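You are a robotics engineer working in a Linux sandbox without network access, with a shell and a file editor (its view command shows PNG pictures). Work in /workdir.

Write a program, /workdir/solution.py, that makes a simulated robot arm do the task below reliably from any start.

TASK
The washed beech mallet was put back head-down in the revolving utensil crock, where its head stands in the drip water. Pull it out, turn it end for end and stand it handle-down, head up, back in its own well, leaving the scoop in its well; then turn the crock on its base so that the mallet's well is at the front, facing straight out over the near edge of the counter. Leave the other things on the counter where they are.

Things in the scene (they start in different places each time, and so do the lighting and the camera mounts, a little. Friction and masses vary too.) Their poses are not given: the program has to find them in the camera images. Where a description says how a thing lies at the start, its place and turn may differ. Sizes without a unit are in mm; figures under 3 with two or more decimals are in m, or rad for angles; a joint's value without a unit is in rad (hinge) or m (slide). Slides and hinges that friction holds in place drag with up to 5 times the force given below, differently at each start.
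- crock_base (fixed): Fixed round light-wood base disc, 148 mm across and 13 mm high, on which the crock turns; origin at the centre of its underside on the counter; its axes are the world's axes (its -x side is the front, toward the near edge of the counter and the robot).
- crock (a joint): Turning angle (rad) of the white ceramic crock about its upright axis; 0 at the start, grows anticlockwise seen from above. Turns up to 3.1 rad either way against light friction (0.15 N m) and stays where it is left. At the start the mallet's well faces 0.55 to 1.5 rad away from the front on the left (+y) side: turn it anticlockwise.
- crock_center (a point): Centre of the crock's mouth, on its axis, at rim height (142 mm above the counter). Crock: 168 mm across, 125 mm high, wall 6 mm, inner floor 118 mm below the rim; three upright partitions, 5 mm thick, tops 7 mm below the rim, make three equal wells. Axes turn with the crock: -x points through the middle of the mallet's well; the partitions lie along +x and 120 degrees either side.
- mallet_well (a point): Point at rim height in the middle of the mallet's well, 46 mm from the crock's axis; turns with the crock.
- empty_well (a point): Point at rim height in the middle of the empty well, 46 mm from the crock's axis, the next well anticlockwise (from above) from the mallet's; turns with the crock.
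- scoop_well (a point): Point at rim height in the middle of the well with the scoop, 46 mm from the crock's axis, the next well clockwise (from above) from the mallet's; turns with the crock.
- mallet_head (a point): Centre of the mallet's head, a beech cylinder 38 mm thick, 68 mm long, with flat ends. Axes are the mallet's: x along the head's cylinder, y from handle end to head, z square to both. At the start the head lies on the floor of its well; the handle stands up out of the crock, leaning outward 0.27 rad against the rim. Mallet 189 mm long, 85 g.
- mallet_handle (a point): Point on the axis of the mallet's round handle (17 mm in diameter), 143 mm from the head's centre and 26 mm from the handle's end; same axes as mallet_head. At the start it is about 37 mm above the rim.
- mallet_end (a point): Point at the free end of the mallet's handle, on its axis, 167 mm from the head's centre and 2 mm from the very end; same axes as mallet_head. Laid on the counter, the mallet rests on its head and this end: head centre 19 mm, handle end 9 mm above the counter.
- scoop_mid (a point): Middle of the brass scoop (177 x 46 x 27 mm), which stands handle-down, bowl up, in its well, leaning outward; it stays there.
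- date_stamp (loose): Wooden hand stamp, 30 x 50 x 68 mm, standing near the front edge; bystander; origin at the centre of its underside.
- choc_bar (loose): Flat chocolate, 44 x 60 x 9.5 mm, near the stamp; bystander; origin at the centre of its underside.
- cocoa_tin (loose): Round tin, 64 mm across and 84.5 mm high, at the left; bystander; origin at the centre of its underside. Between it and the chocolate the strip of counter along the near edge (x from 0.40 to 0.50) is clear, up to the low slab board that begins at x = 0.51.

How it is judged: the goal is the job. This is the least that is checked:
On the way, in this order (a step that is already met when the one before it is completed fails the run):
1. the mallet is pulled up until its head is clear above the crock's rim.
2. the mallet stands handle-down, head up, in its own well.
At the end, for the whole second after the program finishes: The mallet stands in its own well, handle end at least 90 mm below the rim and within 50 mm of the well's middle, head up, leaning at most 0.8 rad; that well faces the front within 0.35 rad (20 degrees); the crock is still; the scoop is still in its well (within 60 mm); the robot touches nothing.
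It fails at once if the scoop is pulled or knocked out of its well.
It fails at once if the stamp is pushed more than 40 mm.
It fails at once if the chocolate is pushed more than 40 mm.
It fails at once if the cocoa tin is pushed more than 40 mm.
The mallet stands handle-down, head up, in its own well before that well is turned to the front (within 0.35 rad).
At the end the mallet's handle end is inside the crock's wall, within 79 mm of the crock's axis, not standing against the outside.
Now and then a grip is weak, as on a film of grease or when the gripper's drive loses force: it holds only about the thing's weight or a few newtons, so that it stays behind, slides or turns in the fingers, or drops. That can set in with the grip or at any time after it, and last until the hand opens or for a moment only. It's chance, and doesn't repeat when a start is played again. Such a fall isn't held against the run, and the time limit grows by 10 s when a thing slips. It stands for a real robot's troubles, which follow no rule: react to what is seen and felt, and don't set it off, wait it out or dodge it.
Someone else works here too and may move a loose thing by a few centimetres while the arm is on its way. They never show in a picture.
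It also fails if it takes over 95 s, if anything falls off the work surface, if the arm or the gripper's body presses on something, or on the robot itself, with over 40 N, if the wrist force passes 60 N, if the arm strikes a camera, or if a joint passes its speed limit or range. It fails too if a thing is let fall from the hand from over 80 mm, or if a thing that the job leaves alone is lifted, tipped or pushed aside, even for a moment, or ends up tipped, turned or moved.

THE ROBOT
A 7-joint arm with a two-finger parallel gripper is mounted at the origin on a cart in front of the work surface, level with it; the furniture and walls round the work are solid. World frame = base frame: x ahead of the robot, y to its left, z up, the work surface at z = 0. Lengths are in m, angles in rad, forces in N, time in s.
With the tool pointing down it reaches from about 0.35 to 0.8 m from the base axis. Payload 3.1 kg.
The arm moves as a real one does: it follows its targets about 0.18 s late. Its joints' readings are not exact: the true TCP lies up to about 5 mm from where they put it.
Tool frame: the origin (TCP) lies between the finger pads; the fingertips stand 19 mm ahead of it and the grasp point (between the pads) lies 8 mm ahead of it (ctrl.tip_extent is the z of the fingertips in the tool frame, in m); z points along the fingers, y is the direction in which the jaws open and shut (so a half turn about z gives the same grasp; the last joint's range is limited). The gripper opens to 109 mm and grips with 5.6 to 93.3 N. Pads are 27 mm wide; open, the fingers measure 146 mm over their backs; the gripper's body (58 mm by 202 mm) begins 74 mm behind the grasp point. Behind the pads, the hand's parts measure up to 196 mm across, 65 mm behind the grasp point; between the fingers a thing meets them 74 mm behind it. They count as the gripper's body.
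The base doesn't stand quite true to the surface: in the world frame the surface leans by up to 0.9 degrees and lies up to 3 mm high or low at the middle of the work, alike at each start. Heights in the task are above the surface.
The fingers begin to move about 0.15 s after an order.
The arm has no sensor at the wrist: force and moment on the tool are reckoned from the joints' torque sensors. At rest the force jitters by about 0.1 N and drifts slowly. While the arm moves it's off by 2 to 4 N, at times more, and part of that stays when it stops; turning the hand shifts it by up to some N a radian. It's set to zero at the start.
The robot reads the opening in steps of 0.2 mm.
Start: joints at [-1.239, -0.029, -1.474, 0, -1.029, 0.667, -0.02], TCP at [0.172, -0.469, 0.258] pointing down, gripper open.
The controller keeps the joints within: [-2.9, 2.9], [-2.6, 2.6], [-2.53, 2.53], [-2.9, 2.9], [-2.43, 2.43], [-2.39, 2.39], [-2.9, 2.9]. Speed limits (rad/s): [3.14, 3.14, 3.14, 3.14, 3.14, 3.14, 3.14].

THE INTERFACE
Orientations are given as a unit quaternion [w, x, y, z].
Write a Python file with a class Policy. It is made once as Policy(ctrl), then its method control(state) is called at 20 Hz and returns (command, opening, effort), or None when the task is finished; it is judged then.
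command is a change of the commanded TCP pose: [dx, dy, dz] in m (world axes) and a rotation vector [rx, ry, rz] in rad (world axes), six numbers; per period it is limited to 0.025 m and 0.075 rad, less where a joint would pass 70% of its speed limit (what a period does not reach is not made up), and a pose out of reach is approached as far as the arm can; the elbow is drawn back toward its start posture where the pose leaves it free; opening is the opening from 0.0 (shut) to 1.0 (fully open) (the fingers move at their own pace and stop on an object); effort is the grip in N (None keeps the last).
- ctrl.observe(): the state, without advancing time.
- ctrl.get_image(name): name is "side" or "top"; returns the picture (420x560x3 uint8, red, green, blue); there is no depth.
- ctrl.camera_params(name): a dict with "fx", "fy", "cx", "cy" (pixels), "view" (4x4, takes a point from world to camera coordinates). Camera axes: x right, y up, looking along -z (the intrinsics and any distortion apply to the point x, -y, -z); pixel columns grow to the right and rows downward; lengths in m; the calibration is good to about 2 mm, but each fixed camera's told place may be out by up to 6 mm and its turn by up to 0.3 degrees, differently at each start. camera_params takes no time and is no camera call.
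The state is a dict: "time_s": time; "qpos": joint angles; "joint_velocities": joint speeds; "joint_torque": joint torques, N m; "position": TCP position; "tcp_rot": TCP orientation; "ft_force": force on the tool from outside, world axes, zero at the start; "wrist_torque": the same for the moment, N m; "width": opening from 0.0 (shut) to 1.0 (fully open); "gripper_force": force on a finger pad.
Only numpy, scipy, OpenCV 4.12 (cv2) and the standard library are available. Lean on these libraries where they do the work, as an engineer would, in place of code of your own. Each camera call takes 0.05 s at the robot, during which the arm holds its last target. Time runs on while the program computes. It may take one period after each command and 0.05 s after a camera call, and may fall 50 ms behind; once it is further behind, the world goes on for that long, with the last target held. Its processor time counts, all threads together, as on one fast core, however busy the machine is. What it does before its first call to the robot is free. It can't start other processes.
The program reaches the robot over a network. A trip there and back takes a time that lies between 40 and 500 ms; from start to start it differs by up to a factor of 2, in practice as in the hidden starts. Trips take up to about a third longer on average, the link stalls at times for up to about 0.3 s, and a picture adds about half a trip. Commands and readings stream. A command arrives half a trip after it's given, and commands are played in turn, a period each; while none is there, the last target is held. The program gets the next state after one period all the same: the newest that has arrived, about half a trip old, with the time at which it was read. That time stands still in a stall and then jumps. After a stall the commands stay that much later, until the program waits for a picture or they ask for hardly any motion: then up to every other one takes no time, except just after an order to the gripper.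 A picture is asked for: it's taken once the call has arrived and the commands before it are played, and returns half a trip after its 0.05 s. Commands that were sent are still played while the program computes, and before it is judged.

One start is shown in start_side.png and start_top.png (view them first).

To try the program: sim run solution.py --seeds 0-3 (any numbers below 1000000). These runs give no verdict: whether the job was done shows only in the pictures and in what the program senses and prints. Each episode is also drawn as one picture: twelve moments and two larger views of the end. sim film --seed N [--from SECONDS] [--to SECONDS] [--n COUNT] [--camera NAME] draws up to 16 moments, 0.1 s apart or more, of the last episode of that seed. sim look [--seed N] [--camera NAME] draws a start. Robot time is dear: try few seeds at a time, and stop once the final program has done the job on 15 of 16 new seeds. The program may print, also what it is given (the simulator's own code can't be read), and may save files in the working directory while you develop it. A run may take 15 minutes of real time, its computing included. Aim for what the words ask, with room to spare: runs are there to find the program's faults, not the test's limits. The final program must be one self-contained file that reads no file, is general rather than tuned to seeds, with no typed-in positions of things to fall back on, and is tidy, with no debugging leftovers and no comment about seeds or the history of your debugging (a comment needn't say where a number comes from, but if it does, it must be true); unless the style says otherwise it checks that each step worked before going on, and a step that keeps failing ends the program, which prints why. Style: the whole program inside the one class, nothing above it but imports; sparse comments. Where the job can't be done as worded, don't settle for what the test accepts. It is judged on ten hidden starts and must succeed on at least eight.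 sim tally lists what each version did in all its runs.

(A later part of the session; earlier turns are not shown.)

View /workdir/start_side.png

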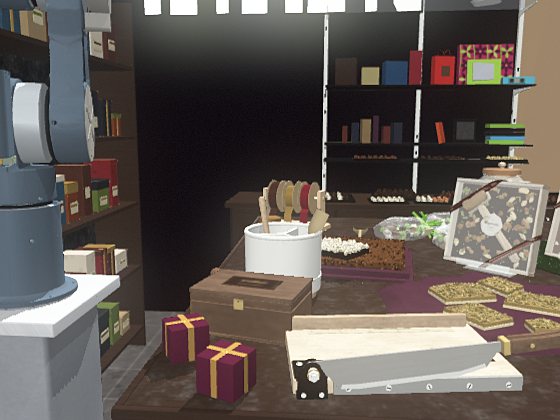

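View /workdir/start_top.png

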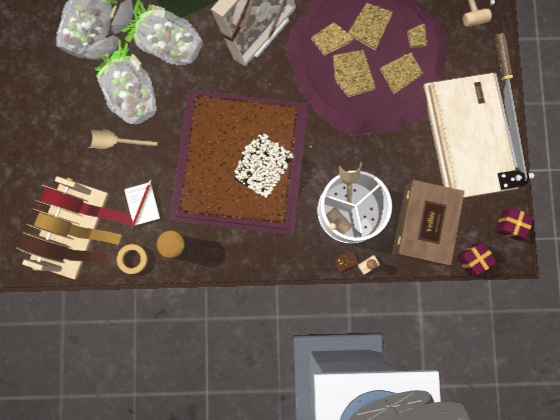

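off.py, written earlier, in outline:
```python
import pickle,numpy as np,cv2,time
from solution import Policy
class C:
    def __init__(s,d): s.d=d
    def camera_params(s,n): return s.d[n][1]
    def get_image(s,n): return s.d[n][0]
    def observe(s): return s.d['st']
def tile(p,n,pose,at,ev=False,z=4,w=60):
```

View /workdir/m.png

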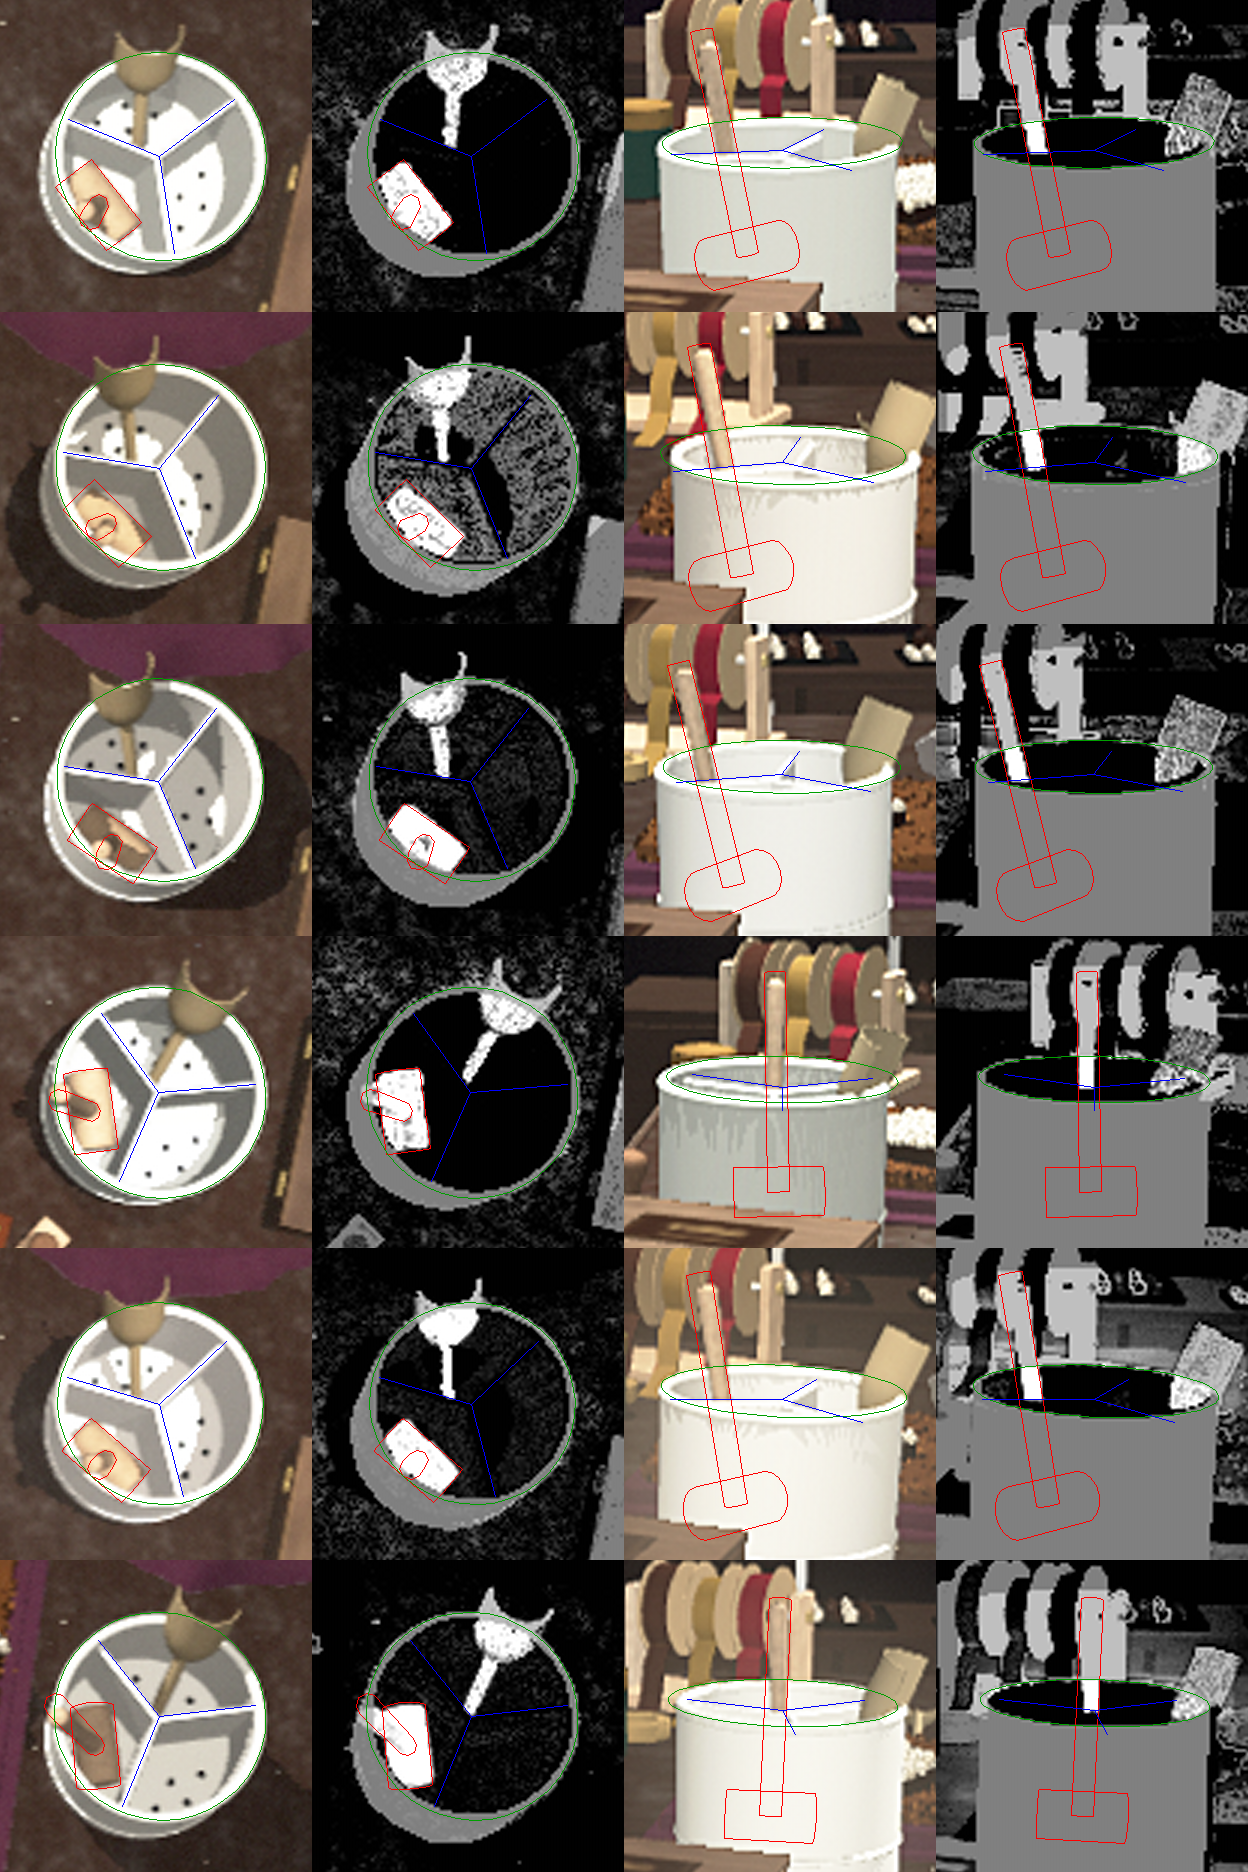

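```bash
cd /workdir; cat > t.py <<'E'
from off import *
L,P=pickle.load(open('probe.pkl','rb'))
T=[]
for i in(1,4,7,8):
  for n in('top','side'):
    d=P[i];p=Policy(C(d)); list(p.look()); u,v=p.project(n,p.tool()[:3,3]).astype(int); im=p.images[n][v-35:v+35,u-40:u+40]
    g=(im[...,1]-np.maximum(im[...,0],im[...,2]))/(im[...,1]+20)
    T+=[cv2.resize(x,None,fx=5,fy=5,interpolation=0).clip(0,255).astype('u1') for x in(im,np.dstack([g*2000]*3))]
mont(T)
for s in range(12):
    p=Policy(C(pickle.load(open(f'data/a{s}.pkl','rb')))); list(p.look()); p.background=dict(p.images); p.find_crock(); m=p.mallet_pose(p.well_point(.043,.043),p.well_angle,.27)
    o=[]
    for n in('top','side'):
        px=p.images[n][p.region(n,p.centre+p.cylinder(.08,.09,.142))]; px=px[(px.max(1)<250)&(px.min(1)>.8*px.max(1))]; g=np.median(px/px.mean(1,keepdims=True),0); o+=[g,len(px)]
        if n=='top':
            h=cv2.cvtColor(p.images[n]/g,cv2.COLOR_RGB2HSV)
            o+=[np.percentile(h[p.region(n,p.apply(m,p.head_shape*.7))],[10,90],0).T.ravel().round(2), np.percentile(h[p.region(n,p.centre+.075*p.heading(p.well_angle-p.THIRD)+p.cylinder(.012,.15,.15))],[10,90],0).T.ravel()[:4].round(2)]
    print(*o)
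E
python3 t.py
```

View /workdir/m.png

```text
[1.029 1.015 0.955] 1967 [ 26.77  38.7    0.19   0.28 125.31 240.91] [24.36 39.08  0.19  0.3 ] [1.015 1.019 0.966] 2384
[1.062 1.014 0.924] 2497 [ 29.32 216.92   0.12   0.27 180.2  258.32] [ 36.78 323.58   0.23   0.3 ] [1.03  1.01  0.961] 2405
[1.043 1.009 0.948] 2503 [ 27.34  34.02   0.21   0.29 115.09 222.5 ] [33.77 44.09  0.23  0.32] [1.012 1.009 0.979] 2368
[1.035 0.997 0.968] 1622 [ 30.17  44.5    0.18   0.27 134.3  239.61] [36.54 42.13  0.25  0.29] [1.034 1.007 0.959] 2380
[1.02  1.003 0.976] 1823 [ 30.4   55.64   0.1    0.3  149.04 249.06] [23.45 41.32  0.13  0.33] [1.023 1.01  0.967] 2245
[1.053 1.006 0.941] 1980 [ 29.42  90.28   0.06   0.28 133.05 248.53] [ 36.95 316.85   0.29   0.32] [1.051 1.01  0.939] 2156
[1.028 0.99  0.985] 2140 [ 32.06  58.88   0.11   0.25 159.87 247.  ] [25.09 42.76  0.14  0.28] [1.013 0.996 0.991] 2345
[1.022 1.013 0.964] 1800 [ 26.69  42.71   0.14   0.29 131.18 247.67] [29.9  37.99  0.29  0.33] [1.012 1.024 0.964] 2084
[1.073 1.012 0.914] 1655 [ 27.43  86.96   0.07   0.27 120.22 244.18] [32.32 39.06  0.29  0.32] [1.037 1.014 0.95 ] 2242
[1.045 1.    0.955] 2267 [ 31.28  57.54   0.11   0.27 163.87 242.17] [32.34 43.98  0.13  0.3 ] [1.038 1.005 0.958] 2103
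[1.044 1.004 0.953] 2060 [ 29.68  44.03   0.17   0.27 179.73 238.56] [ 35.55 331.98   0.29   0.4 ] [1.024 1.01  0.967] 2314
[1.04  1.011 0.949] 2617 [ 25.03  29.89   0.24   0.28 103.89 155.55] [25.72 39.17  0.26  0.31] [1.018 1.01  0.971] 2220
```

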